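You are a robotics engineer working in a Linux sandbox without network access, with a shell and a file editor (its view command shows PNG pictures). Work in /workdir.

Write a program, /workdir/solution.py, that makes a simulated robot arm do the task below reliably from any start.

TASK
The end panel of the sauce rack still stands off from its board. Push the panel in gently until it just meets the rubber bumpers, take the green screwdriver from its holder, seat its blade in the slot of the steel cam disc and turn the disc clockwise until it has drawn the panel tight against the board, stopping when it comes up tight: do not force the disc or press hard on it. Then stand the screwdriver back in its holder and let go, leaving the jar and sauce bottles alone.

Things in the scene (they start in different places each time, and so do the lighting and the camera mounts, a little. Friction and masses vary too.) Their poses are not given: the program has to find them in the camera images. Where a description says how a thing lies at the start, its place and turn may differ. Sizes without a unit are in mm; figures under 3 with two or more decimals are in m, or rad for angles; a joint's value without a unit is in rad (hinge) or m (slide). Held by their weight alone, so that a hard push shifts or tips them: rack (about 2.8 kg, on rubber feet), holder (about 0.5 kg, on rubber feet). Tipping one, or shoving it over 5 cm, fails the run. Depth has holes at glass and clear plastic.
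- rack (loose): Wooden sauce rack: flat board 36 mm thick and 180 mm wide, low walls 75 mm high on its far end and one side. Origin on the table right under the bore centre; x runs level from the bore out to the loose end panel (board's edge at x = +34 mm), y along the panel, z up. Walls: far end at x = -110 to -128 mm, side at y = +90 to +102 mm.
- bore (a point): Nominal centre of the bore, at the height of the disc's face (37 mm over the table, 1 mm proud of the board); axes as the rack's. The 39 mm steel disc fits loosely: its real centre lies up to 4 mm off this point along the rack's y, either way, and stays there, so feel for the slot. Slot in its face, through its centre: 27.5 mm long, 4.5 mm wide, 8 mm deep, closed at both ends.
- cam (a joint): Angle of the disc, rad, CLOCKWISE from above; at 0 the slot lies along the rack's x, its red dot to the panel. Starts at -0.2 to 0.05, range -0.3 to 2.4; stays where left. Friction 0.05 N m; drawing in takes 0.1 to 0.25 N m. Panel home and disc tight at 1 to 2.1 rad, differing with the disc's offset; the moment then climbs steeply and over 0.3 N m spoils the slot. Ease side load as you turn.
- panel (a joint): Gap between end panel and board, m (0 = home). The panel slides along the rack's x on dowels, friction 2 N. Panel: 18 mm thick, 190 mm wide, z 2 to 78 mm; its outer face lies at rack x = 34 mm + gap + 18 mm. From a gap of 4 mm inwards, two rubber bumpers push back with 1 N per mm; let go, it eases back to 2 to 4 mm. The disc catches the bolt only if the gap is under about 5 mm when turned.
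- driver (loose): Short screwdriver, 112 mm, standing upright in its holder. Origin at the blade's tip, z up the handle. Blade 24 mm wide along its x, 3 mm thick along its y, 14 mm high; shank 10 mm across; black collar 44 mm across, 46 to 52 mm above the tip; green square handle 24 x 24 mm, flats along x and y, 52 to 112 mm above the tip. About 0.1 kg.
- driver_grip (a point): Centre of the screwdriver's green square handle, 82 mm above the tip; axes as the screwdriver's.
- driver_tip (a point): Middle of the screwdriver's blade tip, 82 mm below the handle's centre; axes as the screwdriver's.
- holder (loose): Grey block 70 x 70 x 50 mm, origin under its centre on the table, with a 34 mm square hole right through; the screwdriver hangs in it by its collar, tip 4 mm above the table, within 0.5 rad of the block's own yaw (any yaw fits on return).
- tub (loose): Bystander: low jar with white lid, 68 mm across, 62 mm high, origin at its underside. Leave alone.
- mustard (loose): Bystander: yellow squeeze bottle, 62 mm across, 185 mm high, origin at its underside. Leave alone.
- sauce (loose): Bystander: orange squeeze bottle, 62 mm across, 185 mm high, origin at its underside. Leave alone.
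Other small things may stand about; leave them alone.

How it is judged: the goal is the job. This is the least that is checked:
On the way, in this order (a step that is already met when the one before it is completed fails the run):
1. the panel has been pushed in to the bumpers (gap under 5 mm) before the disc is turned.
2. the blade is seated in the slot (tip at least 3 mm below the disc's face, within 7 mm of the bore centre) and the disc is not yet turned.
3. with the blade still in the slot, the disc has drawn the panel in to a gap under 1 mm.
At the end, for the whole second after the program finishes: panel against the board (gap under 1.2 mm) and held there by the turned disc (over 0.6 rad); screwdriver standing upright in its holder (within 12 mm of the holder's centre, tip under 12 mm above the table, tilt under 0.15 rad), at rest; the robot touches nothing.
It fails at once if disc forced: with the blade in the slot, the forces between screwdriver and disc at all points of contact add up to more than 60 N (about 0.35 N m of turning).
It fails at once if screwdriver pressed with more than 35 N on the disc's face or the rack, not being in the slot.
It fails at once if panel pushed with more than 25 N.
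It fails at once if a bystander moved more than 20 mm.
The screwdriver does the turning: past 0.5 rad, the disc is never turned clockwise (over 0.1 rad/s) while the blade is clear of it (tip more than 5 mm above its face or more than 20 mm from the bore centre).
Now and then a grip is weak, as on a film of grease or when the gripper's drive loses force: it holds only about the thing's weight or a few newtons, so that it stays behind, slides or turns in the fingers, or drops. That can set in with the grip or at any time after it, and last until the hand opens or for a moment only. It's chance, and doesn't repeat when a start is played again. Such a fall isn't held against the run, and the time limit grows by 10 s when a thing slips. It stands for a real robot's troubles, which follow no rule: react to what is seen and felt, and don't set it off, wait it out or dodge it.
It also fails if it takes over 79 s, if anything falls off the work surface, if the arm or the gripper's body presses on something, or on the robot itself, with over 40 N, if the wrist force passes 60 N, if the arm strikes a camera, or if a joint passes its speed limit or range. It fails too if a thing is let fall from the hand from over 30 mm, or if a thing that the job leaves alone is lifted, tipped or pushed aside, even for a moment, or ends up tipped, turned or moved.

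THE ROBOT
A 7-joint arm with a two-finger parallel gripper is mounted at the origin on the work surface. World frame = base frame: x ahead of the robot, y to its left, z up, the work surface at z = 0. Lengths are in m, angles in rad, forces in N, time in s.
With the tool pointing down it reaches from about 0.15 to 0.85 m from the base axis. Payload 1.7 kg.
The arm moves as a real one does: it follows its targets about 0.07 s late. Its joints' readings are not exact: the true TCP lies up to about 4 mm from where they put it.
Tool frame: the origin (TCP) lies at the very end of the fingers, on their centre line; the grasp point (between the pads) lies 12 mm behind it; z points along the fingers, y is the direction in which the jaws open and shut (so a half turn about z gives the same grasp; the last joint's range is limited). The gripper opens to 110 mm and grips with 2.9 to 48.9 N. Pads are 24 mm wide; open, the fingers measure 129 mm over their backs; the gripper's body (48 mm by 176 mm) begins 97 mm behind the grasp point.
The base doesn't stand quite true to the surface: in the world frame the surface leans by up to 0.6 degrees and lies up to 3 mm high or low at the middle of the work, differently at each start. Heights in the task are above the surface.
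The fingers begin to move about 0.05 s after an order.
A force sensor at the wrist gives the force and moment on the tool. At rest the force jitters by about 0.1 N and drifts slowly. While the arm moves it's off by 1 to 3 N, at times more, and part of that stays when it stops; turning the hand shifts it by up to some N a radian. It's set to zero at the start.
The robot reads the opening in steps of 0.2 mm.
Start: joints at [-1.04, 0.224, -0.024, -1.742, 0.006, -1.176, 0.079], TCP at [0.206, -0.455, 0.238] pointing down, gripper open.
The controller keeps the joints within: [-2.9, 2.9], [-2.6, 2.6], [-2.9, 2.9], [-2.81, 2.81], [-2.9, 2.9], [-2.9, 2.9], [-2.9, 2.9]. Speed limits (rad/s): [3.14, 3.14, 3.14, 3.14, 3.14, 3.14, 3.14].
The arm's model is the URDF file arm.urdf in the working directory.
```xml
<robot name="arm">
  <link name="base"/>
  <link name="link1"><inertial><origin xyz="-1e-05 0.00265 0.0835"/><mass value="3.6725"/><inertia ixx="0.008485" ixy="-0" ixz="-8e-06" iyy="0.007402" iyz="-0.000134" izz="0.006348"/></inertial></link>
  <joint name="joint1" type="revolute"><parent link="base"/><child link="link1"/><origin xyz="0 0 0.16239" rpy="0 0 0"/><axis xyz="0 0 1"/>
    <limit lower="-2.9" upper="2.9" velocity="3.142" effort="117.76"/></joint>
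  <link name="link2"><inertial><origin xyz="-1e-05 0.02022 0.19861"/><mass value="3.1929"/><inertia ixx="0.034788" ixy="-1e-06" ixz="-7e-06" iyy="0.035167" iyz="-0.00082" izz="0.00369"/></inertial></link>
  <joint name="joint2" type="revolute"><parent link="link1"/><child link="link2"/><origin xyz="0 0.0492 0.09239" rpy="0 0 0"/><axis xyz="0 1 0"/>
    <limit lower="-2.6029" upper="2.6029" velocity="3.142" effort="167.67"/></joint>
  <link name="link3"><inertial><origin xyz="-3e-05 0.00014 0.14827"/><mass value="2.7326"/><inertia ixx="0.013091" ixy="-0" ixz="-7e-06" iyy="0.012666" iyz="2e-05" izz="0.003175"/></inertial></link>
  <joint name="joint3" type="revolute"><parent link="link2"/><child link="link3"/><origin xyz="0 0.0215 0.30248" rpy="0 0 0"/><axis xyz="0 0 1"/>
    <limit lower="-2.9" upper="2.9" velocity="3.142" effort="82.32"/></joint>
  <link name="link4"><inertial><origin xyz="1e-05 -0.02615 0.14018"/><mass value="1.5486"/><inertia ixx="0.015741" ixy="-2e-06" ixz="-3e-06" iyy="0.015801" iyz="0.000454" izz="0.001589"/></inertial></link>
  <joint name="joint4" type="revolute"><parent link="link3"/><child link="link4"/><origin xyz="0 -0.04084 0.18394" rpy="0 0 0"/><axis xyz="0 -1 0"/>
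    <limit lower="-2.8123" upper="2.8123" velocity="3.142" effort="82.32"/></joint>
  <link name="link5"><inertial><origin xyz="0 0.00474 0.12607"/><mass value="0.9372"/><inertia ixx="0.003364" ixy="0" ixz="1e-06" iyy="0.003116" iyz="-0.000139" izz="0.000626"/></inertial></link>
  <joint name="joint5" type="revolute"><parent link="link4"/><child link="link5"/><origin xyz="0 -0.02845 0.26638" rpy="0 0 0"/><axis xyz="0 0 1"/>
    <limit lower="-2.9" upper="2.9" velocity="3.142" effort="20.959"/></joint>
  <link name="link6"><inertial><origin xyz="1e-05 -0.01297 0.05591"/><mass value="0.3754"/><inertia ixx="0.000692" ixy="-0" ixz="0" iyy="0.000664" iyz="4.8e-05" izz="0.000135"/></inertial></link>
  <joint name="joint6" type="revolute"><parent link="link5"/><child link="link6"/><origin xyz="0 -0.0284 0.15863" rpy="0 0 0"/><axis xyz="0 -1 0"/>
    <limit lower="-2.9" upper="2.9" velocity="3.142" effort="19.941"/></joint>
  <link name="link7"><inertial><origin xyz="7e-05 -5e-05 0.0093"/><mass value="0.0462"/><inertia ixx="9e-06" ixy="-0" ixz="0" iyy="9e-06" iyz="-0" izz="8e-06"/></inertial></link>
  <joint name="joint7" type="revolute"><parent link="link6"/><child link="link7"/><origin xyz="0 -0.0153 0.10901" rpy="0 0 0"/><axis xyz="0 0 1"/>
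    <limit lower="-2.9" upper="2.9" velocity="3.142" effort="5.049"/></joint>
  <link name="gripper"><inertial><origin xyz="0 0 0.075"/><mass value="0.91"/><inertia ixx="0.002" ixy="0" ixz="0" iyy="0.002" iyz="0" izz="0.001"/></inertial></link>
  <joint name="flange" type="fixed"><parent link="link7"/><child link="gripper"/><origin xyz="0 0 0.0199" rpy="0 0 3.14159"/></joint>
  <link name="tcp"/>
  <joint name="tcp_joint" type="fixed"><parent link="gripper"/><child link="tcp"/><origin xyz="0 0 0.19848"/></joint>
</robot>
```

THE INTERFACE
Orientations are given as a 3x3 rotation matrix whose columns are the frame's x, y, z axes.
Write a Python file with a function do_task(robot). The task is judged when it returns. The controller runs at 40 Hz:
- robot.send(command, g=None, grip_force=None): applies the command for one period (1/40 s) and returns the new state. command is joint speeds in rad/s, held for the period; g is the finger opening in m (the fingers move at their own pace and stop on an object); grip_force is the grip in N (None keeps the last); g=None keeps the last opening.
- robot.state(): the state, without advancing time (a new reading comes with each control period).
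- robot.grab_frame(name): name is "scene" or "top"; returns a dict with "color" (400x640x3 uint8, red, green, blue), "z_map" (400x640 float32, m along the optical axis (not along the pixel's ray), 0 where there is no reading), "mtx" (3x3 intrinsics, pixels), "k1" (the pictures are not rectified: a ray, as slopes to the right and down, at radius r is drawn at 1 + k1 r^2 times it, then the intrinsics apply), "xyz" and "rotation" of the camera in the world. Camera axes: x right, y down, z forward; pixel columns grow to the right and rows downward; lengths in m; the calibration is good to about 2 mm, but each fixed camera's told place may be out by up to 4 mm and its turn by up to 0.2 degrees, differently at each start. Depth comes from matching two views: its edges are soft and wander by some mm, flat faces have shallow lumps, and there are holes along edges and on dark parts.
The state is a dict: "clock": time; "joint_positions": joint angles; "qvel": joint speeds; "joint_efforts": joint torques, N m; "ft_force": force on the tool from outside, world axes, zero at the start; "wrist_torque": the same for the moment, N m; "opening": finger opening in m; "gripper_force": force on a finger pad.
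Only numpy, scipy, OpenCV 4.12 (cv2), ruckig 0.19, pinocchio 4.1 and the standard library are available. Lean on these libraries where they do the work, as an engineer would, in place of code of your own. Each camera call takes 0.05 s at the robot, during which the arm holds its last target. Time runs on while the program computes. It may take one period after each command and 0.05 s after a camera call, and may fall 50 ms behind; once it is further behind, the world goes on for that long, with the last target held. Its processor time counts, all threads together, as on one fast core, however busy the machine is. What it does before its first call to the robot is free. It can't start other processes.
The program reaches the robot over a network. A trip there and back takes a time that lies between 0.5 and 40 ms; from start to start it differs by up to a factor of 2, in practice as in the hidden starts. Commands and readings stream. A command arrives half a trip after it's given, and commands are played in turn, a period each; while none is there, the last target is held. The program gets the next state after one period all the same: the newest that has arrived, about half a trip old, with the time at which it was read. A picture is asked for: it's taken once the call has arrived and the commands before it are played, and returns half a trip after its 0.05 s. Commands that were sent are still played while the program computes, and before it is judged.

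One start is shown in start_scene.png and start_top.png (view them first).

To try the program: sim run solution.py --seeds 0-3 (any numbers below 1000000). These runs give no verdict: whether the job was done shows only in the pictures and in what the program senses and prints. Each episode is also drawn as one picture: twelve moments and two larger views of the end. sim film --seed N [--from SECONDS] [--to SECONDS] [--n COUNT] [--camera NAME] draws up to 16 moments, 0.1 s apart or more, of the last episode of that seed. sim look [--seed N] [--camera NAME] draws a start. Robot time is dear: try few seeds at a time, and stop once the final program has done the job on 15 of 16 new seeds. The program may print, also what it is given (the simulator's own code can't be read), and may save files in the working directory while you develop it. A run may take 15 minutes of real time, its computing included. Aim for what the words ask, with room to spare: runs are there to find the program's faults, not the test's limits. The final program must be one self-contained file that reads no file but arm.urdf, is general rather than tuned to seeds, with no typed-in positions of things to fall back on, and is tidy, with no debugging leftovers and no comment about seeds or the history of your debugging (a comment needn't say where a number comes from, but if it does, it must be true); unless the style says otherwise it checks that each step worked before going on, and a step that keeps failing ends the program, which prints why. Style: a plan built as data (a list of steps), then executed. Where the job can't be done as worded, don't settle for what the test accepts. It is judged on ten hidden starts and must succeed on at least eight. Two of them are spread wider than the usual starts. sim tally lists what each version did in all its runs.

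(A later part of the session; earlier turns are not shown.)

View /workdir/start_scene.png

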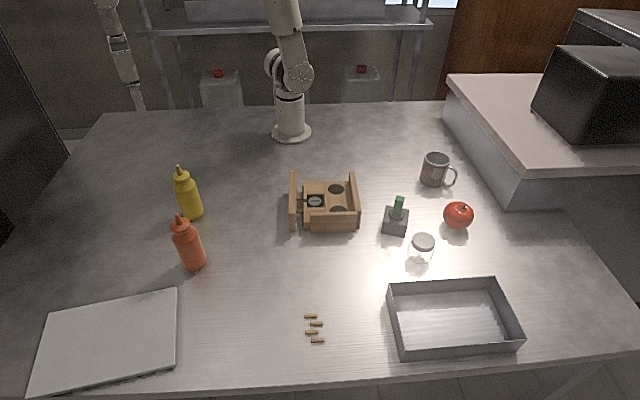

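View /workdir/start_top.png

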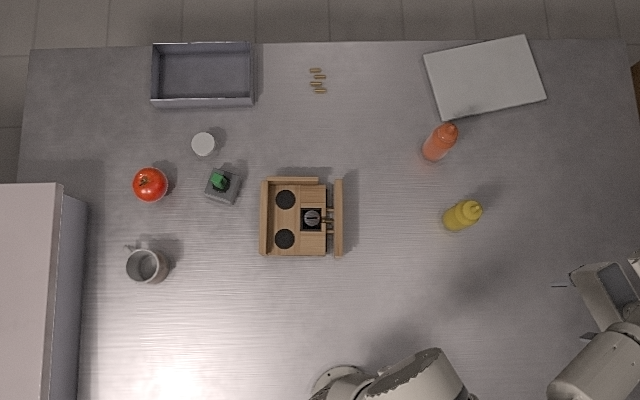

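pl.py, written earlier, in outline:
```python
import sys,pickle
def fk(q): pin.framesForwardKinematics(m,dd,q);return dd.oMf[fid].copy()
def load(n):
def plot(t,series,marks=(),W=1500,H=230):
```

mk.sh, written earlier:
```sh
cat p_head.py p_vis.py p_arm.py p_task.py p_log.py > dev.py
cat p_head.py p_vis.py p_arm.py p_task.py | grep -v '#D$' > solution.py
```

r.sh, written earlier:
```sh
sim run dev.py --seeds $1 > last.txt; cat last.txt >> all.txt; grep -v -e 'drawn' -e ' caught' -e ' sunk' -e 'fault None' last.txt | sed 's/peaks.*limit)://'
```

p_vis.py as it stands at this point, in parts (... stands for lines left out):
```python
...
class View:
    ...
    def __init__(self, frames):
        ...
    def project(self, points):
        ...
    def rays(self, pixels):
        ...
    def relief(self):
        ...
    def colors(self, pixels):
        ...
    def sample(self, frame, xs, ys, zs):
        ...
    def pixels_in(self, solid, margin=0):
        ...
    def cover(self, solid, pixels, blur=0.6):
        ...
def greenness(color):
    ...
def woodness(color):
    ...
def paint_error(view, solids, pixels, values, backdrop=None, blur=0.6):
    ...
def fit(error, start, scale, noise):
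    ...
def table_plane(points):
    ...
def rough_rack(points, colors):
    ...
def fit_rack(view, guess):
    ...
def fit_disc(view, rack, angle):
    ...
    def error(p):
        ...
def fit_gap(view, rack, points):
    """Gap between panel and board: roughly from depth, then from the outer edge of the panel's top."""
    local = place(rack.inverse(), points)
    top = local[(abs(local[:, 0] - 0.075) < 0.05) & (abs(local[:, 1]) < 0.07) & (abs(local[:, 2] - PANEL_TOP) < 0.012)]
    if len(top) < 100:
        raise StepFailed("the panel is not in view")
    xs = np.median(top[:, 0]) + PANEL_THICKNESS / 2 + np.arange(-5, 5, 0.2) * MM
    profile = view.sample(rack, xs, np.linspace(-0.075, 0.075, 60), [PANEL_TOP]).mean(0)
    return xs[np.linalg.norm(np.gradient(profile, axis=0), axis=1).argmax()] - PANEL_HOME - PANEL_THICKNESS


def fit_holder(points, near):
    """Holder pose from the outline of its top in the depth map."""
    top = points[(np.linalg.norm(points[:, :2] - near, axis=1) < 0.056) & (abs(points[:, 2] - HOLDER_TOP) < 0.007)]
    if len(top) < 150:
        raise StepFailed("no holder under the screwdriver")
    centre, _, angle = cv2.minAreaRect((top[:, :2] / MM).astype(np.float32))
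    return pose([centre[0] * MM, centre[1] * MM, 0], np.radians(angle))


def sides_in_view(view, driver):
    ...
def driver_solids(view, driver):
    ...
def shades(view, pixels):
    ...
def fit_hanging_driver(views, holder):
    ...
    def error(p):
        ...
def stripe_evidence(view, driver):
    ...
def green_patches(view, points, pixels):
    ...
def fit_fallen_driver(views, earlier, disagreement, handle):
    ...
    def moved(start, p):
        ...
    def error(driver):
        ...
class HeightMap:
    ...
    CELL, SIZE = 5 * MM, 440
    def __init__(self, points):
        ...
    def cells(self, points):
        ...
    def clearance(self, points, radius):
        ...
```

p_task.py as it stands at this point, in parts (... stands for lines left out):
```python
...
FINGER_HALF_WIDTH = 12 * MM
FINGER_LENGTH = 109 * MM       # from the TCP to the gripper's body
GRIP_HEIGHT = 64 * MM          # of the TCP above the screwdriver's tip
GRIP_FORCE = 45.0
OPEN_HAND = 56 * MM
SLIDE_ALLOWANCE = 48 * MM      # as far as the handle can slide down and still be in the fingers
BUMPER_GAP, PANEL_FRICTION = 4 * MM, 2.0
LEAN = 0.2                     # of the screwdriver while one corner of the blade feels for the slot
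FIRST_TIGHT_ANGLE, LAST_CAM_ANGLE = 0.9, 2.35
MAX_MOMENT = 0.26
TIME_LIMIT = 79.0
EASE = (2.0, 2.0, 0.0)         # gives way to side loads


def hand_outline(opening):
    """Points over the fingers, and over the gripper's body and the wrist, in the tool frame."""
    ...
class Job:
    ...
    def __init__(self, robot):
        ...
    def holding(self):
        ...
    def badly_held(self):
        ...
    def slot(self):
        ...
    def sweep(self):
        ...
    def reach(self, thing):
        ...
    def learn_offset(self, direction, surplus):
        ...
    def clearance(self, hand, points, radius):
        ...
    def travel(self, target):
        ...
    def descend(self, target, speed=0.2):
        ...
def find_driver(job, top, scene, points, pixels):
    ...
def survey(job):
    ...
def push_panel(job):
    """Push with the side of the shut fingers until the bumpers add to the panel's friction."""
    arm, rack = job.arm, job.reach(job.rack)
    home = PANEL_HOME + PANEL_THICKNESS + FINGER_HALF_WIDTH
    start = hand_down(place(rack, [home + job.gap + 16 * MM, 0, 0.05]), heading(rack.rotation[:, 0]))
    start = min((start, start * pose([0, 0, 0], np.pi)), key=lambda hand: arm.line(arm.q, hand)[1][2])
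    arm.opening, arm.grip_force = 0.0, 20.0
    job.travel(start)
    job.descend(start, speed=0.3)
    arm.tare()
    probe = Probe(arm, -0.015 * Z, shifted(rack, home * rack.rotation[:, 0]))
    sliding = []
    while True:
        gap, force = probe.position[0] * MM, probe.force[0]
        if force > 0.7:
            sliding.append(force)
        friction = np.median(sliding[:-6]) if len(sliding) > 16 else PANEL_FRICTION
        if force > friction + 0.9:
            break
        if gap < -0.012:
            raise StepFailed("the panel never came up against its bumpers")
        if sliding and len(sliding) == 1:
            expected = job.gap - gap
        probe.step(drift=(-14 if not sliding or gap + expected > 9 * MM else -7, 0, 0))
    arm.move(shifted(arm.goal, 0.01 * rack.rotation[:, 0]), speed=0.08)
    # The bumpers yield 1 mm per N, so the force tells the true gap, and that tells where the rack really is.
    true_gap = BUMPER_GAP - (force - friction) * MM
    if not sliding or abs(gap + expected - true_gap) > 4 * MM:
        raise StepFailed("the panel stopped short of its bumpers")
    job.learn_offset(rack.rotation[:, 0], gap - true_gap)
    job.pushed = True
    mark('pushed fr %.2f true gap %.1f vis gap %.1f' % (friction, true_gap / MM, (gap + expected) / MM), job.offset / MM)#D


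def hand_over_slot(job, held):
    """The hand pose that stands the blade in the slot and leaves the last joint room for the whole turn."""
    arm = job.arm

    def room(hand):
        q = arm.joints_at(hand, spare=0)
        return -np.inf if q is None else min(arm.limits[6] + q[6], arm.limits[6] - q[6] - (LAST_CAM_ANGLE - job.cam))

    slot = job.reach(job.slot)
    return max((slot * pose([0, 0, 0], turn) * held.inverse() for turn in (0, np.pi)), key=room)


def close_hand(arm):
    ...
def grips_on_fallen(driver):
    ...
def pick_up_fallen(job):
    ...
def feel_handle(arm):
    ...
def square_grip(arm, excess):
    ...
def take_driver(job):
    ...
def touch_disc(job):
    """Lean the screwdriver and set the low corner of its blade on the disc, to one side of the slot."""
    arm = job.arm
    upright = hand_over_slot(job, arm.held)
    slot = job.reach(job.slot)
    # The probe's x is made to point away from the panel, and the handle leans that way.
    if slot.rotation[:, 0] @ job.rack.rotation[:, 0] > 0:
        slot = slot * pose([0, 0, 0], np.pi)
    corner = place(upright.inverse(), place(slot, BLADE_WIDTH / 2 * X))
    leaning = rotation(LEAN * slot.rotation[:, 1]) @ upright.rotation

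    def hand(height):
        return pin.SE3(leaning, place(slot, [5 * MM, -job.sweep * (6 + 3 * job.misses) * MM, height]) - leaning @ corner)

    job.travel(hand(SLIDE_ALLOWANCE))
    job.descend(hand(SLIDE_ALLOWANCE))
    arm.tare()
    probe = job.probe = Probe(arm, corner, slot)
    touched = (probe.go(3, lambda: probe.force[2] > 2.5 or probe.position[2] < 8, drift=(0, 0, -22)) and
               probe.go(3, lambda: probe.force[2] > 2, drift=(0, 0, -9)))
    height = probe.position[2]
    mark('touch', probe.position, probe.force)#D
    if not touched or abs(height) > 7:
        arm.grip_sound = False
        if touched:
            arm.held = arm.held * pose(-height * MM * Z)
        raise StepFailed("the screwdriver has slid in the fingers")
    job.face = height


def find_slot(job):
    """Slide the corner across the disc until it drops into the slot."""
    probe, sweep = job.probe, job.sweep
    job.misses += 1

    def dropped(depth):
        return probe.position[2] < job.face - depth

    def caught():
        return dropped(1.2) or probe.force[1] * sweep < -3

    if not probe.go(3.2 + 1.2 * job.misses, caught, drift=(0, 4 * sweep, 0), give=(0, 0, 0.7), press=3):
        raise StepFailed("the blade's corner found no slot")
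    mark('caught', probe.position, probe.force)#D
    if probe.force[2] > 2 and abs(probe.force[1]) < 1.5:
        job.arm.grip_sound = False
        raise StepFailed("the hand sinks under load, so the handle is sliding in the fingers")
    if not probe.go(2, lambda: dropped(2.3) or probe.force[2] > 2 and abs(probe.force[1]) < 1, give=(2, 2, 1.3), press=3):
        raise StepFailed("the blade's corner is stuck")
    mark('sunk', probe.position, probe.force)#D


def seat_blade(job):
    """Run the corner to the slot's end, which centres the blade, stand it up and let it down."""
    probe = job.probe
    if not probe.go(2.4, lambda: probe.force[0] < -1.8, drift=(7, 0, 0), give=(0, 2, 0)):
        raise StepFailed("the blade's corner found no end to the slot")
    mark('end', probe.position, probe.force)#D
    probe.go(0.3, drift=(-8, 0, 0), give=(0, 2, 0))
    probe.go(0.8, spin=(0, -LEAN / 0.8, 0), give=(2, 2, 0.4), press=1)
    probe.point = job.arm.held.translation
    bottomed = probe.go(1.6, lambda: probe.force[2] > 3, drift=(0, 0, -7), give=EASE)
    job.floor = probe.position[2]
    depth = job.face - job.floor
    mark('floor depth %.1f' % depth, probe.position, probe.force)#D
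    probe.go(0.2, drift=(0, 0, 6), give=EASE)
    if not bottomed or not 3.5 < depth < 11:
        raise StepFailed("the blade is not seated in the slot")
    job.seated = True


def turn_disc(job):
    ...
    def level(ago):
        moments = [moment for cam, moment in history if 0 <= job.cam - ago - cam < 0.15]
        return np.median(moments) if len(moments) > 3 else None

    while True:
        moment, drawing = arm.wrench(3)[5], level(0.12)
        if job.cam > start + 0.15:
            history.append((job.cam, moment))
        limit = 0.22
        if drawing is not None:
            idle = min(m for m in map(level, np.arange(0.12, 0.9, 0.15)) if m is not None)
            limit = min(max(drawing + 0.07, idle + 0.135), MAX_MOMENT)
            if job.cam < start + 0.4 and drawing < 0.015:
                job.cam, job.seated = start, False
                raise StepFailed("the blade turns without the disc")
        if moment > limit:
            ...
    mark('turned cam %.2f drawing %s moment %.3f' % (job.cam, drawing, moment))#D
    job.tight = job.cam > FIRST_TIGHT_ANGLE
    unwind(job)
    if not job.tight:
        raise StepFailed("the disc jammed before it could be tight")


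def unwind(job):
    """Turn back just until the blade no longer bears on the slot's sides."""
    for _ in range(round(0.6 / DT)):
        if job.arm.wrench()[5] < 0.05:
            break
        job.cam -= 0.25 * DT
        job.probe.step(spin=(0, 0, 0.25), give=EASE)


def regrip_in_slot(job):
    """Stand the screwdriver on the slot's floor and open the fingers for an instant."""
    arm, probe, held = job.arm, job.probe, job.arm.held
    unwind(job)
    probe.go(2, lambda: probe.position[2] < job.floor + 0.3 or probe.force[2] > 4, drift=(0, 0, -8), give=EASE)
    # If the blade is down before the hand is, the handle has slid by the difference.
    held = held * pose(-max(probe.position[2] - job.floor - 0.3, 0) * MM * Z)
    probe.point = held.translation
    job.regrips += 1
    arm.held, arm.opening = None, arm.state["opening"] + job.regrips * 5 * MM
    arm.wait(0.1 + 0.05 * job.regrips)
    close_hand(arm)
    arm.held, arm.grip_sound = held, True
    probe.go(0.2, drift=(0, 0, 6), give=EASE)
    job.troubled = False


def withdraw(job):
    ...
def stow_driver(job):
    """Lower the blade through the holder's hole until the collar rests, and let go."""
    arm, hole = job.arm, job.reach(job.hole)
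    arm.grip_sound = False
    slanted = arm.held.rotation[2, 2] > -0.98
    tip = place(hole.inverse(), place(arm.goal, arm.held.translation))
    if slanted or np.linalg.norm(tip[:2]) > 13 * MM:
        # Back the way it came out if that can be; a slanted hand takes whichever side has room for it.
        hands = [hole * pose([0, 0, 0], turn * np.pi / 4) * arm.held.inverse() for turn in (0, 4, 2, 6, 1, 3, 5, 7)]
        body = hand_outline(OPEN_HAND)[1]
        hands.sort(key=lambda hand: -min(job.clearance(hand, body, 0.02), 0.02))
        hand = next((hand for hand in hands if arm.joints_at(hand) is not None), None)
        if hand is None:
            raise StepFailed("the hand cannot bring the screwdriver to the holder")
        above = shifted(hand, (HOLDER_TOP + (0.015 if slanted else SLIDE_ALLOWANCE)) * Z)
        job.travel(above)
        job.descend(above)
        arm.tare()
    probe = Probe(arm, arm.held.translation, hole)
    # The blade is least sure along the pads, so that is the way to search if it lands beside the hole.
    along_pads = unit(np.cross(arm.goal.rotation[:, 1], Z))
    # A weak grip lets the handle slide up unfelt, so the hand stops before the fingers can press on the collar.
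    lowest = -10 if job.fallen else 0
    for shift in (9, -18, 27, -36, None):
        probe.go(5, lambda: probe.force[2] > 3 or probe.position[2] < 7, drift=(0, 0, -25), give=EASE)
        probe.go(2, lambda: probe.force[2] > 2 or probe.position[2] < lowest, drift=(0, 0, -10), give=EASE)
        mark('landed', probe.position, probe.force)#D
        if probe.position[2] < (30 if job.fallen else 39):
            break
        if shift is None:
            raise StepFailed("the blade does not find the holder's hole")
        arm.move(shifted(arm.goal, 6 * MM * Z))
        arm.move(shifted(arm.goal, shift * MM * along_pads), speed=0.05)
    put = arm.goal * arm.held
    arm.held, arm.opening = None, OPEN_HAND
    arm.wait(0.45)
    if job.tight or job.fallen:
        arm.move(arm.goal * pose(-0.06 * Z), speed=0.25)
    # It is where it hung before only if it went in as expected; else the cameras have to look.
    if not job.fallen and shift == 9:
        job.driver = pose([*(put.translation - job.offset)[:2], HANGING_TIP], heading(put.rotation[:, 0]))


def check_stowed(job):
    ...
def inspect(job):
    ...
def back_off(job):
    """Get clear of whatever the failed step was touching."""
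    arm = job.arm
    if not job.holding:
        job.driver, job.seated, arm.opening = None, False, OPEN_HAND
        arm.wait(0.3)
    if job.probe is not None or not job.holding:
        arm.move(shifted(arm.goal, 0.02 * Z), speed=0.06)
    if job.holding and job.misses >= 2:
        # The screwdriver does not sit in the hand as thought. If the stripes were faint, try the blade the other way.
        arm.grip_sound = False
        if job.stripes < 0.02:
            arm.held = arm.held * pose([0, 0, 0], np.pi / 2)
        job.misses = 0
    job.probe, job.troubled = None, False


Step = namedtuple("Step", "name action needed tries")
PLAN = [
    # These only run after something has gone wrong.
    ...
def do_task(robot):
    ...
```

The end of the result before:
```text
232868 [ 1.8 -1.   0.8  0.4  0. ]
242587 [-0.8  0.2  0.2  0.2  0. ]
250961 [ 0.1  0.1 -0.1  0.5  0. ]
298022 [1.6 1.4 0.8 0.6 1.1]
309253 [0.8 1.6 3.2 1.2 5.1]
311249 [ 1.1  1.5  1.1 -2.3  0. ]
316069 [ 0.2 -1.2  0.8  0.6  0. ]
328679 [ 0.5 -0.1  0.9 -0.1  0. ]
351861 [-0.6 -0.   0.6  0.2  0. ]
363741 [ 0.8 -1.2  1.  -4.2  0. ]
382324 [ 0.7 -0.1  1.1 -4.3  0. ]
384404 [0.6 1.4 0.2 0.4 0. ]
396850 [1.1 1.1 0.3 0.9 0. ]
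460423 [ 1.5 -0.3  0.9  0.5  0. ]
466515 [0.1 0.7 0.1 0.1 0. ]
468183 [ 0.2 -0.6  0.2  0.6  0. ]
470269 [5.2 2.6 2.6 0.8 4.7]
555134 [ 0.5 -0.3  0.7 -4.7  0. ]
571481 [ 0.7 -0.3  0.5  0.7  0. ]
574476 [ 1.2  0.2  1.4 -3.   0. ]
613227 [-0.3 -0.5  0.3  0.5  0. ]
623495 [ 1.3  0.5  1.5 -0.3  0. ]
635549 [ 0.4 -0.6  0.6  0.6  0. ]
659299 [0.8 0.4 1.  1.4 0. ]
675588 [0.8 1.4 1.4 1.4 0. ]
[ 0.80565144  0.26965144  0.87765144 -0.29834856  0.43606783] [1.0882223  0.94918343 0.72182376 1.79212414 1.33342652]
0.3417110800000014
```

```bash
cd /workdir; python3 - <<'E'
def rep(a,b):
    global s
    assert a in s,a
    s=s.replace(a,b)
def sub(a,b,new):
    global s
    i=s.index(a);j=s.index(b,i);s=s[:i]+new+s[j:]
s=open('p_vis.py').read()
sub("    xs = np.median(top[:, 0])","def fit_holder",'''    xs = np.median(top[:, 0]) + np.arange(0, 25, 0.2) * MM
    profile = view.sample(rack, xs, np.linspace(-0.075, 0.075, 60), [PANEL_TOP]).mean(0)
    wood = profile[:, 0] - profile[:, 2]
    edge = xs[np.argmax(wood < (wood[0] + wood[-1]) / 2)]
    # Where the camera sees the panel's shaded outer face, the colour fades about half way across it.
    camera = place(rack.inverse(), view.origin)
    face = max(0, (camera[0] - edge) / camera[2] * PANEL_TOP)
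    return edge - face / 2 - PANEL_HOME - PANEL_THICKNESS


''')
rep("then from the outer edge of the panel's top.","then from where the wood's colour ends.")
open('p_vis.py','w').write(s)
s=open('p_task.py').read()
sub("    sliding = []","def hand_over_slot",'''    sliding, met = [], None
    while True:
        at, force = probe.position[0] * MM, probe.force[0]
        if force > 0.7:
            sliding.append(force)
            met = at if met is None else met
        friction = np.median(sliding[:-6]) if len(sliding) > 16 else PANEL_FRICTION
        if force > friction + 0.9:
            break
        if at < -0.012:
            raise StepFailed("the panel never came up against its bumpers")
        probe.step(drift=(-14 if met is None or job.gap - (met - at) > 9 * MM else -7, 0, 0))
    arm.move(shifted(arm.goal, 0.01 * rack.rotation[:, 0]), speed=0.08)
    # The bumpers yield 1 mm per N, so the force tells the gap, and that tells where the rack really is.
    gap = BUMPER_GAP - (force - friction) * MM
    if abs(job.gap - (met - at) - gap) > 5 * MM:
        raise StepFailed("the panel did not travel as far as the cameras say it had to")
    job.learn_offset(rack.rotation[:, 0], at - gap)
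    job.pushed = True
    mark('pushed fr %.2f true gap %.1f vis gap %.1f' % (friction, gap / MM, (job.gap - met + at) / MM), job.offset / MM)#D


''')
rep("abs(height) > 7","abs(height) > 11");rep("probe.position[2] < 8,","probe.position[2] < 7,")
rep("""    job.face = height
""","""    job.face = height
""")
open('p_task.py','w').write(s)
E
sh mk.sh; sh r.sh 28,30-36
```

```text
seed 28: ran (42.28 s, 1.04 s of it while the program computed)
   {'wrist_N': 6.46, 'joint_speed': 0.66}
  printed:
      0.0 survey [0.6549 0.0666 0.    ] disc -1.9 cam -0.10 gap 21.8 [0.4994 0.2632 0.004 ] yaw 0.08 stripes 0.059 [-0.1732  0.1109  0.    ]
      7.2 pushed fr 2.30 true gap 3.0 vis gap 4.2 [-1.7857 -5.5494  0.    ]
     11.4 centre surplus -6.3 excess -0.2 [ 4.1094 -7.036   0.    ]
     17.6 touch [ 4.9572 -6.2669  1.4439] [0.1179 0.3372 2.1782]
     21.6 end [12.8511  2.459  -2.0341] [-2.0875 -0.334   0.0428]
     23.4 floor depth 8.1 [-1.0368  2.2434 -6.6573] [-0.3609  0.5811  3.8343]
     28.3 turned cam 1.65 drawing 0.11576438044036245 moment 0.191
     36.0 landed [ 0.3015 -0.1573  0.6494] [-0.6443 -0.0455  5.2424]
     40.4 survey [0.6548 0.0666 0.    ] disc -2.1 cam 1.50 gap 0.6 [0.4991 0.2623 0.004 ] yaw 0.11 stripes 0.057 [ 4.1094 -7.036   0.    ]
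    Done: the panel is tight and the screwdriver is in its holder.
    weak at []
    data/r_470269.pkl
seed 30: ran (47.39 s, 1.02 s of it while the program computed)
   {'wrist_N': 9.03, 'joint_speed': 0.5}
  printed:
      0.0 survey [0.527  0.0265 0.    ] disc 3.1 cam 0.03 gap 13.7 [0.3973 0.2601 0.004 ] yaw -0.30 stripes 0.090 [2.4386 0.8074 0.    ]
      6.7 pushed fr 2.49 true gap 2.9 vis gap 3.2 [ 2.6019 -1.9205  0.    ]
     12.0 centre surplus 3.4 excess -0.2 [ 5.8564 -1.8271  0.    ]
     12.0 FAIL
    Could not take the screwdriver: the grip has gone weak.
     12.1 landed [0.8531 0.7026 0.8177] [1.4219 0.075  2.1877]
     14.3 centre surplus 0.0 excess -0.2 [ 5.8564 -1.8271  0.    ]
     20.4 touch [ 5.0473 -6.7407  2.4334] [0.3675 0.3547 3.0446]
     24.4 end [14.0515  1.7186 -0.7606] [-2.1676 -0.2274  0.0302]
     26.3 floor depth 7.9 [-0.0147  1.2873 -5.4961] [-0.0983  0.3757  5.1012]
     32.3 turned cam 2.05 drawing 0.09473815756031004 moment 0.185
     41.2 landed [0.5179 0.4457 0.4331] [-0.4933 -0.3613  5.334 ]
     45.5 survey [0.5268 0.0264 0.    ] disc 3.2 cam 1.94 gap -0.0 [0.3972 0.26   0.004 ] yaw -0.30 stripes 0.083 [ 5.8564 -1.8271  0.    ]
    Done: the panel is tight and the screwdriver is in its holder.
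    weak at [(11.8, 27.5, 10)]
    data/r_271838.pkl
seed 31: ran (43.63 s, 1.18 s of it while the program computed)
   {'wrist_N': 6.37, 'joint_speed': 0.47}
  printed:
      0.0 survey [ 0.6149 -0.0027  0.    ] disc -3.1 cam -0.06 gap 25.0 [0.5145 0.2564 0.004 ] yaw -0.47 stripes 0.050 [-3.3399 -0.3557  0.    ]
      7.5 pushed fr 2.44 true gap 3.0 vis gap 4.1 [-3.3859 -3.2942  0.    ]
     12.8 centre surplus -1.3 excess -0.2 [-4.7005 -3.22    0.    ]
     18.9 touch [ 4.9015 -6.4896  0.9491] [0.2891 0.2426 2.1594]
     22.6 end [12.7913  0.858  -2.3685] [-2.0624 -0.1657  0.0607]
     24.5 floor depth 8.1 [-1.3309  0.5972 -7.1853] [0.0707 0.3391 3.5189]
     28.7 turned cam 1.47 drawing 0.12275036961146257 moment 0.201
     37.3 landed [0.5116 0.6078 0.7266] [-0.3674 -0.2388  2.6316]
     41.6 survey [ 0.6149 -0.0026  0.    ] disc -3.5 cam 1.31 gap 1.1 [0.5145 0.2562 0.004 ] yaw -0.49 stripes 0.046 [-4.7005 -3.22    0.    ]
    Done: the panel is tight and the screwdriver is in its holder.
    weak at []
    data/r_196584.pkl
seed 32: stopped at 79.00 s: out of time (79.0 s, 0.81 s of it while the program computed)
   {'wrist_N': 9.68, 'joint_speed': 0.5}
  printed:
      0.0 survey [ 0.6093 -0.014   0.    ] disc -3.4 cam -0.19 gap 25.0 [0.5482 0.3532 0.004 ] yaw -0.06 stripes 0.068 [-1.6199 -2.0108  0.    ]
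      7.2 pushed fr 2.49 true gap 3.0 vis gap 4.5 [-2.2964 -8.2595  0.    ]
     12.7 centre surplus 5.7 excess 0.3 [ 2.9271 -8.8061  0.    ]
     19.1 touch [ 4.8922 -6.8179  1.6225] [0.2904 0.3376 2.3724]
     22.7 end [13.2098  0.4735 -1.8454] [-2.0501  0.0114 -0.4522]
     24.6 floor depth 8.0 [-0.6624  1.0114 -6.3931] [-0.1715  0.1009  4.2838]
     25.4 FAIL
    Could not turn the disc: the blade turns without the disc.
     29.9 touch [4.8517 8.2836 1.5436] [0.3418 0.372  2.836 ]
     34.3 end [13.4044 -1.3091 -0.2925] [-2.1253 -0.5003  0.511 ]
     35.4 floor depth -0.1 [ 1.0021 -1.0279  1.6046] [0.484  0.4055 3.2754]
     35.6 FAIL
    Could not seat the blade: the blade is not seated in the slot.
     43.2 landed [0.4575 0.2841 1.478 ] [-0.3461 -0.079   2.4207]
     45.4 centre surplus 0.0 excess 0.2 [ 2.7555 -8.795   0.    ]
     51.8 touch [ 4.741  -6.7792  0.7486] [0.2679 0.3598 2.5531]
     54.2 end [ 6.0947  0.0693 -2.0621] [-1.8084  0.1759  2.7543]
     55.4 floor depth 1.0 [-5.0847  1.0608 -0.2174] [0.8388 0.4936 7.4824]
     55.5 FAIL
    Could not seat the blade: the blade is not seated in the slot.
     60.2 touch [4.9732 8.2686 0.6546] [0.2983 0.5136 2.9614]
     64.4 end [13.2097  0.2747 -1.7607] [-1.862  -1.3099  0.0161]
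     66.4 floor depth 7.9 [-0.2209  0.9544 -7.2694] [ 0.001  -0.014   4.6402]
     70.7 turned cam 1.41 drawing 0.11679160055735525 moment 0.191
seed 33: ran (41.94 s, 1.15 s of it while the program computed)
   {'wrist_N': 6.69, 'joint_speed': 0.64}
  printed:
      0.0 survey [ 0.5791 -0.0006  0.    ] disc -2.1 cam -0.13 gap 17.6 [0.5328 0.232  0.004 ] yaw 0.25 stripes 0.019 [0.0377 0.0791 0.    ]
      7.0 pushed fr 2.59 true gap 3.1 vis gap 3.9 [-0.2946 -2.1316  0.    ]
     11.4 centre surplus -2.9 excess -0.0 [ 2.4568 -2.4473  0.    ]
     17.6 touch [ 5.1954 -6.5448  1.2226] [0.1071 0.2664 2.484 ]
     21.3 end [13.5149  0.7097 -1.9615] [-1.9713 -0.1981 -0.0593]
     23.2 floor depth 7.9 [-0.5474  0.3037 -6.6662] [0.0361 0.2816 3.8324]
     28.0 turned cam 1.62 drawing 0.12742638128669884 moment 0.201
     35.7 landed [ 0.5706 -0.0012  1.1902] [-0.4874  0.1746  2.895 ]
     40.0 survey [ 0.5791 -0.0006  0.    ] disc -2.5 cam 1.46 gap 0.7 [0.5333 0.2311 0.004 ] yaw 0.17 stripes 0.019 [ 2.4568 -2.4473  0.    ]
    Done: the panel is tight and the screwdriver is in its holder.
    weak at []
    data/r_608937.pkl
seed 34: ran (43.92 s, 1.02 s of it while the program computed)
   {'wrist_N': 6.79, 'joint_speed': 0.66}
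  printed:
      0.0 survey [0.4531 0.0265 0.    ] disc 2.3 cam -0.20 gap 20.8 [0.4612 0.2875 0.004 ] yaw 0.73 stripes 0.062 [0.4552 1.1219 0.    ]
      7.2 pushed fr 2.39 true gap 3.0 vis gap 3.2 [ 0.5653 -0.0588  0.    ]
     11.7 centre surplus -3.4 excess -0.2 [4.0952 0.4893 0.    ]
     17.9 touch [ 4.9041 -6.6973  0.4768] [0.418  0.484  3.0288]
     21.6 end [14.5765 -0.0936 -2.8033] [-2.1347 -0.4219  0.0841]
     23.4 floor depth 7.8 [ 0.5734 -1.0249 -7.354 ] [0.3067 0.8048 5.1091]
     29.9 turned cam 2.05 drawing 0.11201320652749588 moment 0.210
     37.6 landed [0.8597 0.0826 1.3343] [-0.0346  0.0945  2.3689]
     42.0 survey [0.4531 0.0264 0.    ] disc 2.7 cam 1.91 gap 0.3 [0.4606 0.2869 0.004 ] yaw 0.94 stripes 0.080 [4.0952 0.4893 0.    ]
    Done: the panel is tight and the screwdriver is in its holder.
    weak at []
    data/r_362980.pkl
seed 35: ran (44.23 s, 1.09 s of it while the program computed)
   {'wrist_N': 7.8, 'joint_speed': 0.45}
  printed:
      0.0 survey [ 0.4151 -0.1162  0.    ] disc 3.0 cam 0.09 gap 16.3 [0.486 0.215 0.004] yaw -0.35 stripes 0.064 [-0.2764 -2.1496  0.    ]
      6.6 pushed fr 2.34 true gap 3.0 vis gap 4.3 [ 0.1524 -3.6849  0.    ]
     11.8 centre surplus 0.9 excess -0.2 [ 1.0583 -3.4883  0.    ]
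     18.1 touch [ 4.8186 -6.6762 -0.2838] [0.3912 0.2965 2.5691]
     21.6 end [12.9647 -0.9024 -3.3209] [-2.0698  0.0288  0.1951]
     23.4 floor depth 8.0 [-1.0529 -0.794  -8.2491] [0.2132 0.6198 4.2488]
     29.3 turned cam 2.06 drawing 0.07954846925147006 moment 0.182
     38.1 landed [0.9587 0.412  1.2916] [-0.5636 -0.2683  5.8826]
     42.3 survey [ 0.4151 -0.1162  0.    ] disc 3.2 cam 1.96 gap 0.9 [0.4866 0.2143 0.004 ] yaw -0.36 stripes 0.063 [ 1.0583 -3.4883  0.    ]
    Done: the panel is tight and the screwdriver is in its holder.
    weak at []
    data/r_496254.pkl
seed 36: ran (42.92 s, 1.23 s of it while the program computed)
   {'wrist_N': 6.71, 'joint_speed': 0.61}
  printed:
      0.0 survey [ 0.4705 -0.0928  0.    ] disc -0.1 cam -0.10 gap 15.8 [0.6158 0.146  0.004 ] yaw 0.05 stripes 0.067 [0.4993 2.2652 0.    ]
      6.7 pushed fr 2.46 true gap 3.0 vis gap 3.8 [ 0.3597 -0.0219  0.    ]
     11.2 centre surplus -2.9 excess -0.2 [ 2.9875 -0.1591  0.    ]
     17.4 touch [ 4.8825 -6.6411  2.1622] [0.3235 0.332  3.1658]
     21.6 end [14.5456  2.7753 -1.1848] [-1.9891 -0.3959  0.1259]
     23.5 floor depth 7.8 [ 0.5723  1.8363 -5.6766] [0.2678 0.7887 4.8654]
     28.9 turned cam 1.81 drawing 0.10860245382889518 moment 0.206
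     36.6 landed [0.3934 0.0036 1.2744] [-0.5097  0.0908  2.7599]
     41.0 survey [ 0.4705 -0.0928  0.    ] disc 0.1 cam 1.59 gap 0.3 [0.6152 0.1451 0.004 ] yaw 0.09 stripes 0.064 [ 2.9875 -0.1591  0.    ]
    Done: the panel is tight and the screwdriver is in its holder.
    weak at []
    data/r_575686.pkl
8 run
```

```bash
cd /workdir; cat > t6.py <<'E'
from pl import *
import glob
O=[]
for f in sorted(glob.glob('data/r_*.pkl')):
    L=load(f[7:-4]);g=lambda k:[i for i,s in L['marks'] if s[0].startswith(k)]
    if not g('turned') or not g('floor depth') or any(g('floor')[-1]<i<g('turned')[-1]+40 for i in g('FAIL')): continue
    a,b,c=g('floor')[-1],g('turned')[-1],g('touch')[-1];M=L['M'][:,2];q=L['q'][:,6]
    z0=np.median(M[c-40:c-8]);z1=np.median(M[b+25:b+45]);sm=np.convolve(M,np.ones(3)/3,'same')
    lev=lambda lo,hi:np.median(M[a:b][(q[b]-q[a:b]>lo)&(q[b]-q[a:b]<hi)])-z1
    print(f[7:13],'zero before %.3f after %.3f | idle %.3f draw %.3f peak %.3f side %.1f'%(z0,z1,lev(.75,1.0),lev(.15,.3),sm[b-5:b+10].max()-z1,np.linalg.norm(L['M'][a:b,:2],axis=1).max()/.26))
    O.append(plot(q[a:b+8]-q[b],[(f[7:13],M[a:b+8]-z1)],H=170,W=450))
while len(O)%4:O.append(O[0]*0)
cv2.imwrite('pics/b.png',np.vstack([np.hstack(O[i:i+4]) for i in range(0,len(O),4)]))
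E
python3 t6.py
```

View /workdir/pics/b.png

```text
196584 zero before 0.001 after -0.002 | idle 0.071 draw 0.125 peak 0.204 side 0.8
232868 zero before 0.004 after 0.001 | idle 0.058 draw 0.093 peak 0.195 side 1.1
250961 zero before 0.012 after 0.006 | idle 0.047 draw 0.092 peak 0.189 side 1.8
271838 zero before 0.012 after 0.017 | idle 0.052 draw 0.093 peak 0.191 side 1.6
298022 zero before 0.005 after -0.002 | idle 0.055 draw 0.096 peak 0.198 side 1.5
309253 zero before 0.023 after 0.037 | idle 0.057 draw 0.102 peak 0.194 side 1.8
311249 zero before 0.019 after -0.014 | idle 0.059 draw 0.098 peak 0.213 side 1.2
316069 zero before -0.010 after -0.010 | idle 0.062 draw 0.104 peak 0.196 side 1.8
328679 zero before -0.000 after 0.003 | idle 0.054 draw 0.100 peak 0.198 side 0.9
351861 zero before 0.009 after 0.017 | idle 0.043 draw 0.099 peak 0.181 side 0.9
362980 zero before -0.008 after 0.005 | idle 0.053 draw 0.093 peak 0.193 side 1.7
363741 zero before 0.008 after -0.004 | idle 0.087 draw 0.143 peak 0.228 side 2.4
382324 zero before -0.004 after -0.002 | idle 0.061 draw 0.101 peak 0.197 side 1.6
384404 zero before 0.002 after 0.001 | idle 0.061 draw 0.125 peak 0.204 side 2.1
396850 zero before 0.032 after -0.014 | idle 0.090 draw 0.128 peak 0.213 side 1.4
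460423 zero before -0.013 after -0.009 | idle 0.071 draw 0.108 peak 0.207 side 1.5
466515 zero before -0.003 after -0.002 | idle 0.055 draw 0.098 peak 0.192 side 1.6
470269 zero before 0.009 after 0.005 | idle 0.051 draw 0.114 peak 0.199 side 1.4
496254 zero before 0.014 after -0.006 | idle 0.063 draw 0.099 peak 0.208 side 1.7
555134 zero before 0.006 after 0.008 | idle 0.053 draw 0.098 peak 0.191 side 2.1
571481 zero before -0.020 after 0.004 | idle 0.043 draw 0.104 peak 0.192 side 1.5
574476 zero before -0.011 after -0.008 | idle 0.071 draw 0.122 peak 0.198 side 2.5
575686 zero before -0.003 after 0.001 | idle 0.060 draw 0.104 peak 0.203 side 1.6
608937 zero before -0.005 after -0.005 | idle 0.061 draw 0.121 peak 0.198 side 1.1
613227 zero before -0.005 after -0.011 | idle 0.061 draw 0.118 peak 0.198 side 1.1
623495 zero before 0.005 after -0.010 | idle 0.052 draw 0.094 peak 0.188 side 1.4
635549 zero before -0.006 after -0.004 | idle 0.053 draw 0.091 peak 0.190 side 1.8
675588 zero before -0.029 after -0.001 | idle 0.058 draw 0.099 peak 0.171 side 1.5
```

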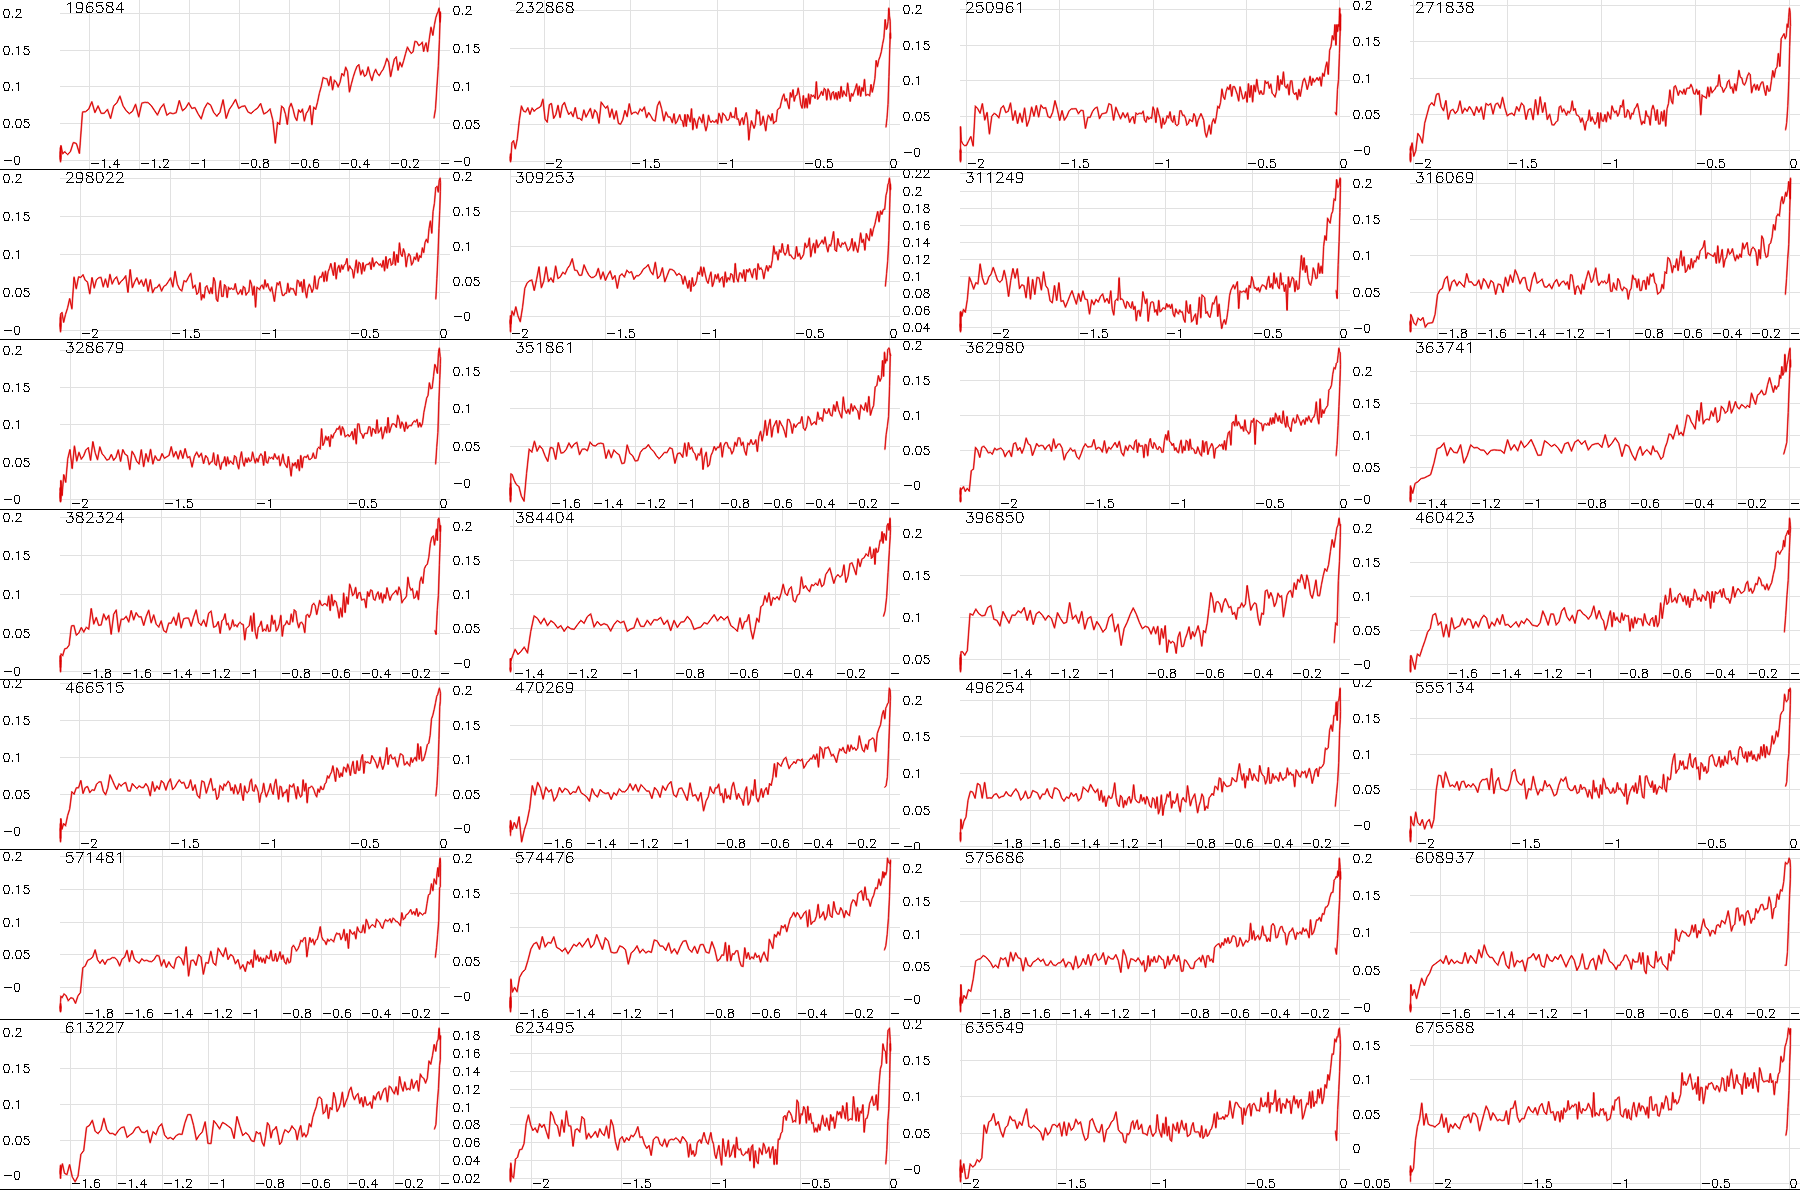

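```bash
cd /workdir; python3 - <<'E'
def rep(a,b):
    global s
    assert a in s,a
    s=s.replace(a,b)
def sub(a,b,new):
    global s
    i=s.index(a);j=s.index(b,i);s=s[:i]+new+s[j:]
s=open('p_task.py').read()
sub("        limit = 0.22","        if moment > limit:",'''        limit = 0.22
        if drawing is not None:
            idle = min(m for m in map(level, np.arange(0.12, 0.8, 0.15)) if m is not None)
            limit = min(max(drawing + 0.09, idle + 0.15), idle + 0.195, MAX_MOMENT)
''')
rep("MAX_MOMENT = 0.26","MAX_MOMENT = 0.28")
rep("if job.cam > start + 0.15:","if job.cam > start + 0.2:   # the play of the blade in the slot is taken up")
rep("if len(moments) > 3 else","if len(moments) > 5 else")
sub("def unwind","def regrip_in_slot",'''def unwind(job):
    """Turn back by less than the blade's play, so that it no longer bears on the slot's sides."""
    job.cam -= 0.09
    job.probe.go(0.3, spin=(0, 0, 0.3), give=EASE)


''')
rep('''        arm.grip_sound = False
        if job.stripes < 0.02:
            arm.held = arm.held * pose([0, 0, 0], np.pi / 2)
        job.misses = 0
''','''        arm.grip_sound = False
        if job.stripes < 0.02:
            arm.held = arm.held * pose([0, 0, 0], np.pi / 2)
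''')
rep("# The screwdriver does not sit in the hand as thought. If the stripes were faint, try the blade the other way.","# The screwdriver does not sit in the hand as thought. If its stripes were faint, put it back turned.")
rep("    # It is where it hung before only if it went in as expected; else the cameras have to look.\n    if not job.fallen and shift == 9:","    # Its pose is known only if all went as expected; else the cameras have to look.\n    if not job.fallen and job.misses < 2 and shift == 9:")
rep("    job.seated = True\n","    job.seated, job.misses = True, 0\n")
open('p_task.py','w').write(s)
E
sh mk.sh; sed -i "s/-e ' sunk'/-e ' sunk' -e ' end ' -e ' touch '/" r.sh; sh r.sh 32,25,37-42
```

```text
seed 32: ran (44.25 s, 1.19 s of it while the program computed)
   {'wrist_N': 6.69, 'joint_speed': 0.5}
  printed:
      0.0 survey [ 0.6093 -0.014   0.    ] disc -3.4 cam -0.19 gap 25.0 [0.5482 0.3532 0.004 ] yaw -0.06 stripes 0.068 [-1.6199 -2.0108  0.    ]
      7.2 pushed fr 2.47 true gap 3.1 vis gap 4.5 [-2.2941 -8.2388  0.    ]
     12.7 centre surplus 5.7 excess 0.3 [ 2.9293 -8.7855  0.    ]
     24.5 floor depth 8.0 [-0.5575  0.9799 -6.3799] [-0.1601  0.0376  3.3873]
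     28.9 turned cam 1.44 drawing 0.11483701232991628 moment 0.209
     37.8 landed [0.559  0.2183 1.4746] [-0.3445 -0.113   2.4513]
     42.3 survey [ 0.6093 -0.014   0.    ] disc -3.4 cam 1.24 gap 1.5 [0.5479 0.3523 0.004 ] yaw -0.12 stripes 0.066 [ 2.7577 -8.7744  0.    ]
    Done: the panel is tight and the screwdriver is in its holder.
    weak at []
    data/r_409730.pkl
seed 25: ran (42.24 s, 1.25 s of it while the program computed)
   {'wrist_N': 6.38, 'joint_speed': 0.65}
  printed:
      0.0 survey [0.5211 0.0139 0.    ] disc -3.4 cam -0.06 gap 19.7 [0.6212 0.3276 0.004 ] yaw 0.39 stripes 0.070 [ 2.0606 -1.5479  0.    ]
      7.3 pushed fr 2.54 true gap 3.1 vis gap 3.3 [ 1.9735 -2.6665  0.    ]
     11.7 centre surplus -6.9 excess -0.0 [ 8.7673 -2.9144  0.    ]
     23.8 floor depth 7.8 [ 0.5919  1.2785 -5.1853] [0.0296 0.2529 4.4708]
     27.8 turned cam 1.38 drawing 0.1272333062909586 moment 0.221
     35.6 landed [0.2219 0.4125 1.4215] [-0.4972  0.1669  2.2832]
     40.2 survey [0.5211 0.0139 0.    ] disc -3.5 cam 1.24 gap 0.1 [0.6206 0.3283 0.004 ] yaw 0.44 stripes 0.070 [ 8.7673 -2.9144  0.    ]
    Done: the panel is tight and the screwdriver is in its holder.
    weak at []
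    data/r_384404.pkl
seed 37: ran (42.28 s, 1.12 s of it while the program computed)
   {'wrist_N': 6.48, 'joint_speed': 0.44}
  printed:
      0.0 survey [ 0.6008 -0.0608  0.    ] disc -4.1 cam -0.13 gap 13.1 [0.4752 0.198  0.004 ] yaw -0.58 stripes 0.034 [2.244  1.7021 0.    ]
      6.6 pushed fr 2.61 true gap 3.0 vis gap 4.2 [ 2.7388 -2.2772  0.    ]
     11.6 centre surplus -4.4 excess 0.7 [-1.9908 -2.533   0.    ]
     24.1 floor depth 7.8 [-0.4254  2.8042 -5.1341] [0.2185 0.1758 3.8686]
     27.8 turned cam 1.25 drawing 0.13584879857572563 moment 0.233
     36.1 landed [0.3962 0.3599 0.6107] [-0.3361 -0.2201  2.6104]
     40.4 survey [ 0.6008 -0.0609  0.    ] disc -3.5 cam 1.17 gap 0.8 [0.4754 0.1985 0.004 ] yaw 2.56 stripes 0.032 [-1.6968 -2.7248  0.    ]
    Done: the panel is tight and the screwdriver is in its holder.
    weak at []
    data/r_305136.pkl
seed 38: ran (50.96 s, 0.99 s of it while the program computed)
   {'wrist_N': 10.66, 'joint_speed': 0.49}
  printed:
      0.0 survey [0.531  0.0721 0.    ] disc 1.4 cam -0.05 gap 19.3 [0.3681 0.2063 0.004 ] yaw -0.13 stripes 0.105 [-0.7681 -2.7241  0.    ]
      7.3 pushed fr 2.61 true gap 3.0 vis gap 3.5 [-0.6814 -3.796   0.    ]
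     12.7 centre surplus 1.9 excess -0.0 [ 1.0587 -3.6857  0.    ]
     12.7 FAIL
    Could not take the screwdriver: the grip has gone weak.
     12.9 landed [ 0.5902  0.245  -0.1123] [0.6812 0.078  0.5957]
     15.1 centre surplus 0.0 excess -0.0 [ 1.0587 -3.6857  0.    ]
     15.2 FAIL
    Could not take the screwdriver: the grip has gone weak.
     15.4 landed [ 1.4286  0.8987 -0.2183] [-0.5565 -0.0649  0.5249]
     17.7 centre surplus 0.0 excess -0.2 [ 1.0587 -3.6857  0.    ]
     29.6 floor depth 8.0 [ 0.6252  0.679  -5.8173] [-0.1978  0.4588  4.9283]
     35.6 turned cam 2.02 drawing 0.11440087688462688 moment 0.226
     44.8 landed [0.229  0.6289 0.1022] [-0.5654 -0.1989  4.1804]
     49.1 survey [0.5311 0.072  0.    ] disc 1.0 cam 1.86 gap -0.0 [0.368  0.2067 0.004 ] yaw -0.04 stripes 0.098 [ 1.0587 -3.6857  0.    ]
    Done: the panel is tight and the screwdriver is in its holder.
    weak at [(12.5, 8.5, 14), (14.9, 5.5, 21)]
    data/r_225460.pkl
seed 39: ran (43.68 s, 1.12 s of it while the program computed)
   {'wrist_N': 7.09, 'joint_speed': 0.7}
  printed:
      0.0 survey [0.5343 0.1051 0.    ] disc -0.5 cam 0.01 gap 22.4 [0.3794 0.3721 0.004 ] yaw -0.07 stripes 0.074 [0.7205 2.027  0.    ]
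      7.4 pushed fr 2.15 true gap 3.1 vis gap 3.8 [ 0.3509 -1.2531  0.    ]
     11.9 centre surplus -2.9 excess -0.0 [ 2.9577 -1.5387  0.    ]
     23.9 floor depth 8.1 [-1.1967  1.0078 -7.6616] [-0.184   0.569   4.5178]
     29.4 turned cam 1.87 drawing 0.09631411299852685 moment 0.204
     37.1 landed [0.3579 0.6304 1.4587] [-0.3808 -0.254   3.2184]
     41.7 survey [0.5344 0.1051 0.    ] disc -0.5 cam 1.75 gap 0.5 [0.3791 0.3707 0.004 ] yaw -0.06 stripes 0.071 [ 2.9577 -1.5387  0.    ]
    Done: the panel is tight and the screwdriver is in its holder.
    weak at []
    data/r_294305.pkl
seed 40: ran (43.37 s, 1.06 s of it while the program computed)
   {'wrist_N': 8.59, 'joint_speed': 0.65}
  printed:
      0.0 survey [ 0.4763 -0.0607  0.    ] disc -2.4 cam -0.09 gap 17.8 [0.3954 0.262  0.004 ] yaw 2.63 stripes 0.061 [1.362  4.1164 0.    ]
      6.6 pushed fr 2.45 true gap 2.9 vis gap 3.8 [0.4298 0.6595 0.    ]
     11.9 centre surplus 4.8 excess -0.2 [ 4.7726 -0.6108  0.    ]
     23.3 floor depth 7.8 [-0.8641 -0.5368 -6.1465] [-0.4531  0.3459  4.7369]
     28.3 turned cam 1.66 drawing 0.10967336182417367 moment 0.214
     37.0 landed [-0.312  -0.523   1.0698] [0.381  0.3136 3.4606]
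     41.4 survey [ 0.4763 -0.0607  0.    ] disc -1.9 cam 1.48 gap 0.5 [0.3945 0.2616 0.004 ] yaw 2.76 stripes 0.046 [ 4.7726 -0.6108  0.    ]
    Done: the panel is tight and the screwdriver is in its holder.
    weak at []
    data/r_472932.pkl
seed 41: ran (45.04 s, 1.27 s of it while the program computed)
   {'wrist_N': 6.31, 'joint_speed': 0.66}
  printed:
      0.0 survey [ 0.5689 -0.0202  0.    ] disc 4.6 cam 0.02 gap 16.0 [0.5191 0.3948 0.004 ] yaw 0.54 stripes 0.062 [ 0.8025 -0.7841  0.    ]
      6.8 pushed fr 2.52 true gap 3.0 vis gap 3.0 [ 1.815  -6.0826  0.    ]
     11.6 centre surplus -4.4 excess -0.2 [ 5.9018 -5.1746  0.    ]
     24.3 floor depth 7.7 [-0.7055  4.6799 -2.6061] [0.0791 0.2442 3.0335]
     30.4 turned cam 2.06 drawing 0.09444359193851012 moment 0.208
     38.4 landed [0.8218 0.0832 1.5527] [-0.4721  0.048   2.7909]
     43.0 survey [ 0.569  -0.0202  0.    ] disc 5.1 cam 1.90 gap -0.5 [0.5196 0.394  0.004 ] yaw 0.60 stripes 0.066 [ 5.9018 -5.1746  0.    ]
    Done: the panel is tight and the screwdriver is in its holder.
    weak at []
    data/r_184795.pkl
seed 42: ran (41.77 s, 1.18 s of it while the program computed)
   {'wrist_N': 6.2, 'joint_speed': 0.64}
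  printed:
      0.0 survey [ 0.4552 -0.0218  0.    ] disc -3.4 cam -0.07 gap 15.4 [0.5565 0.2698 0.004 ] yaw 0.36 stripes 0.080 [-1.47    0.4918  0.    ]
      6.8 pushed fr 2.24 true gap 3.0 vis gap 4.1 [-1.2451 -1.4509  0.    ]
     11.3 centre surplus -1.9 excess -0.0 [ 0.493  -1.2129  0.    ]
     23.6 floor depth 8.0 [ 0.598   1.4137 -8.357 ] [0.2769 0.8289 5.1338]
     27.6 turned cam 1.35 drawing 0.15808190059681126 moment 0.252
     35.4 landed [ 0.2452 -0.1715  1.4708] [-0.5604  0.198   4.8836]
     39.9 survey [ 0.4553 -0.0218  0.    ] disc -3.5 cam 1.16 gap 1.1 [0.5576 0.2691 0.004 ] yaw 0.38 stripes 0.081 [ 0.493  -1.2129  0.    ]
    Done: the panel is tight and the screwdriver is in its holder.
    weak at []
    data/r_318172.pkl
8 run
```

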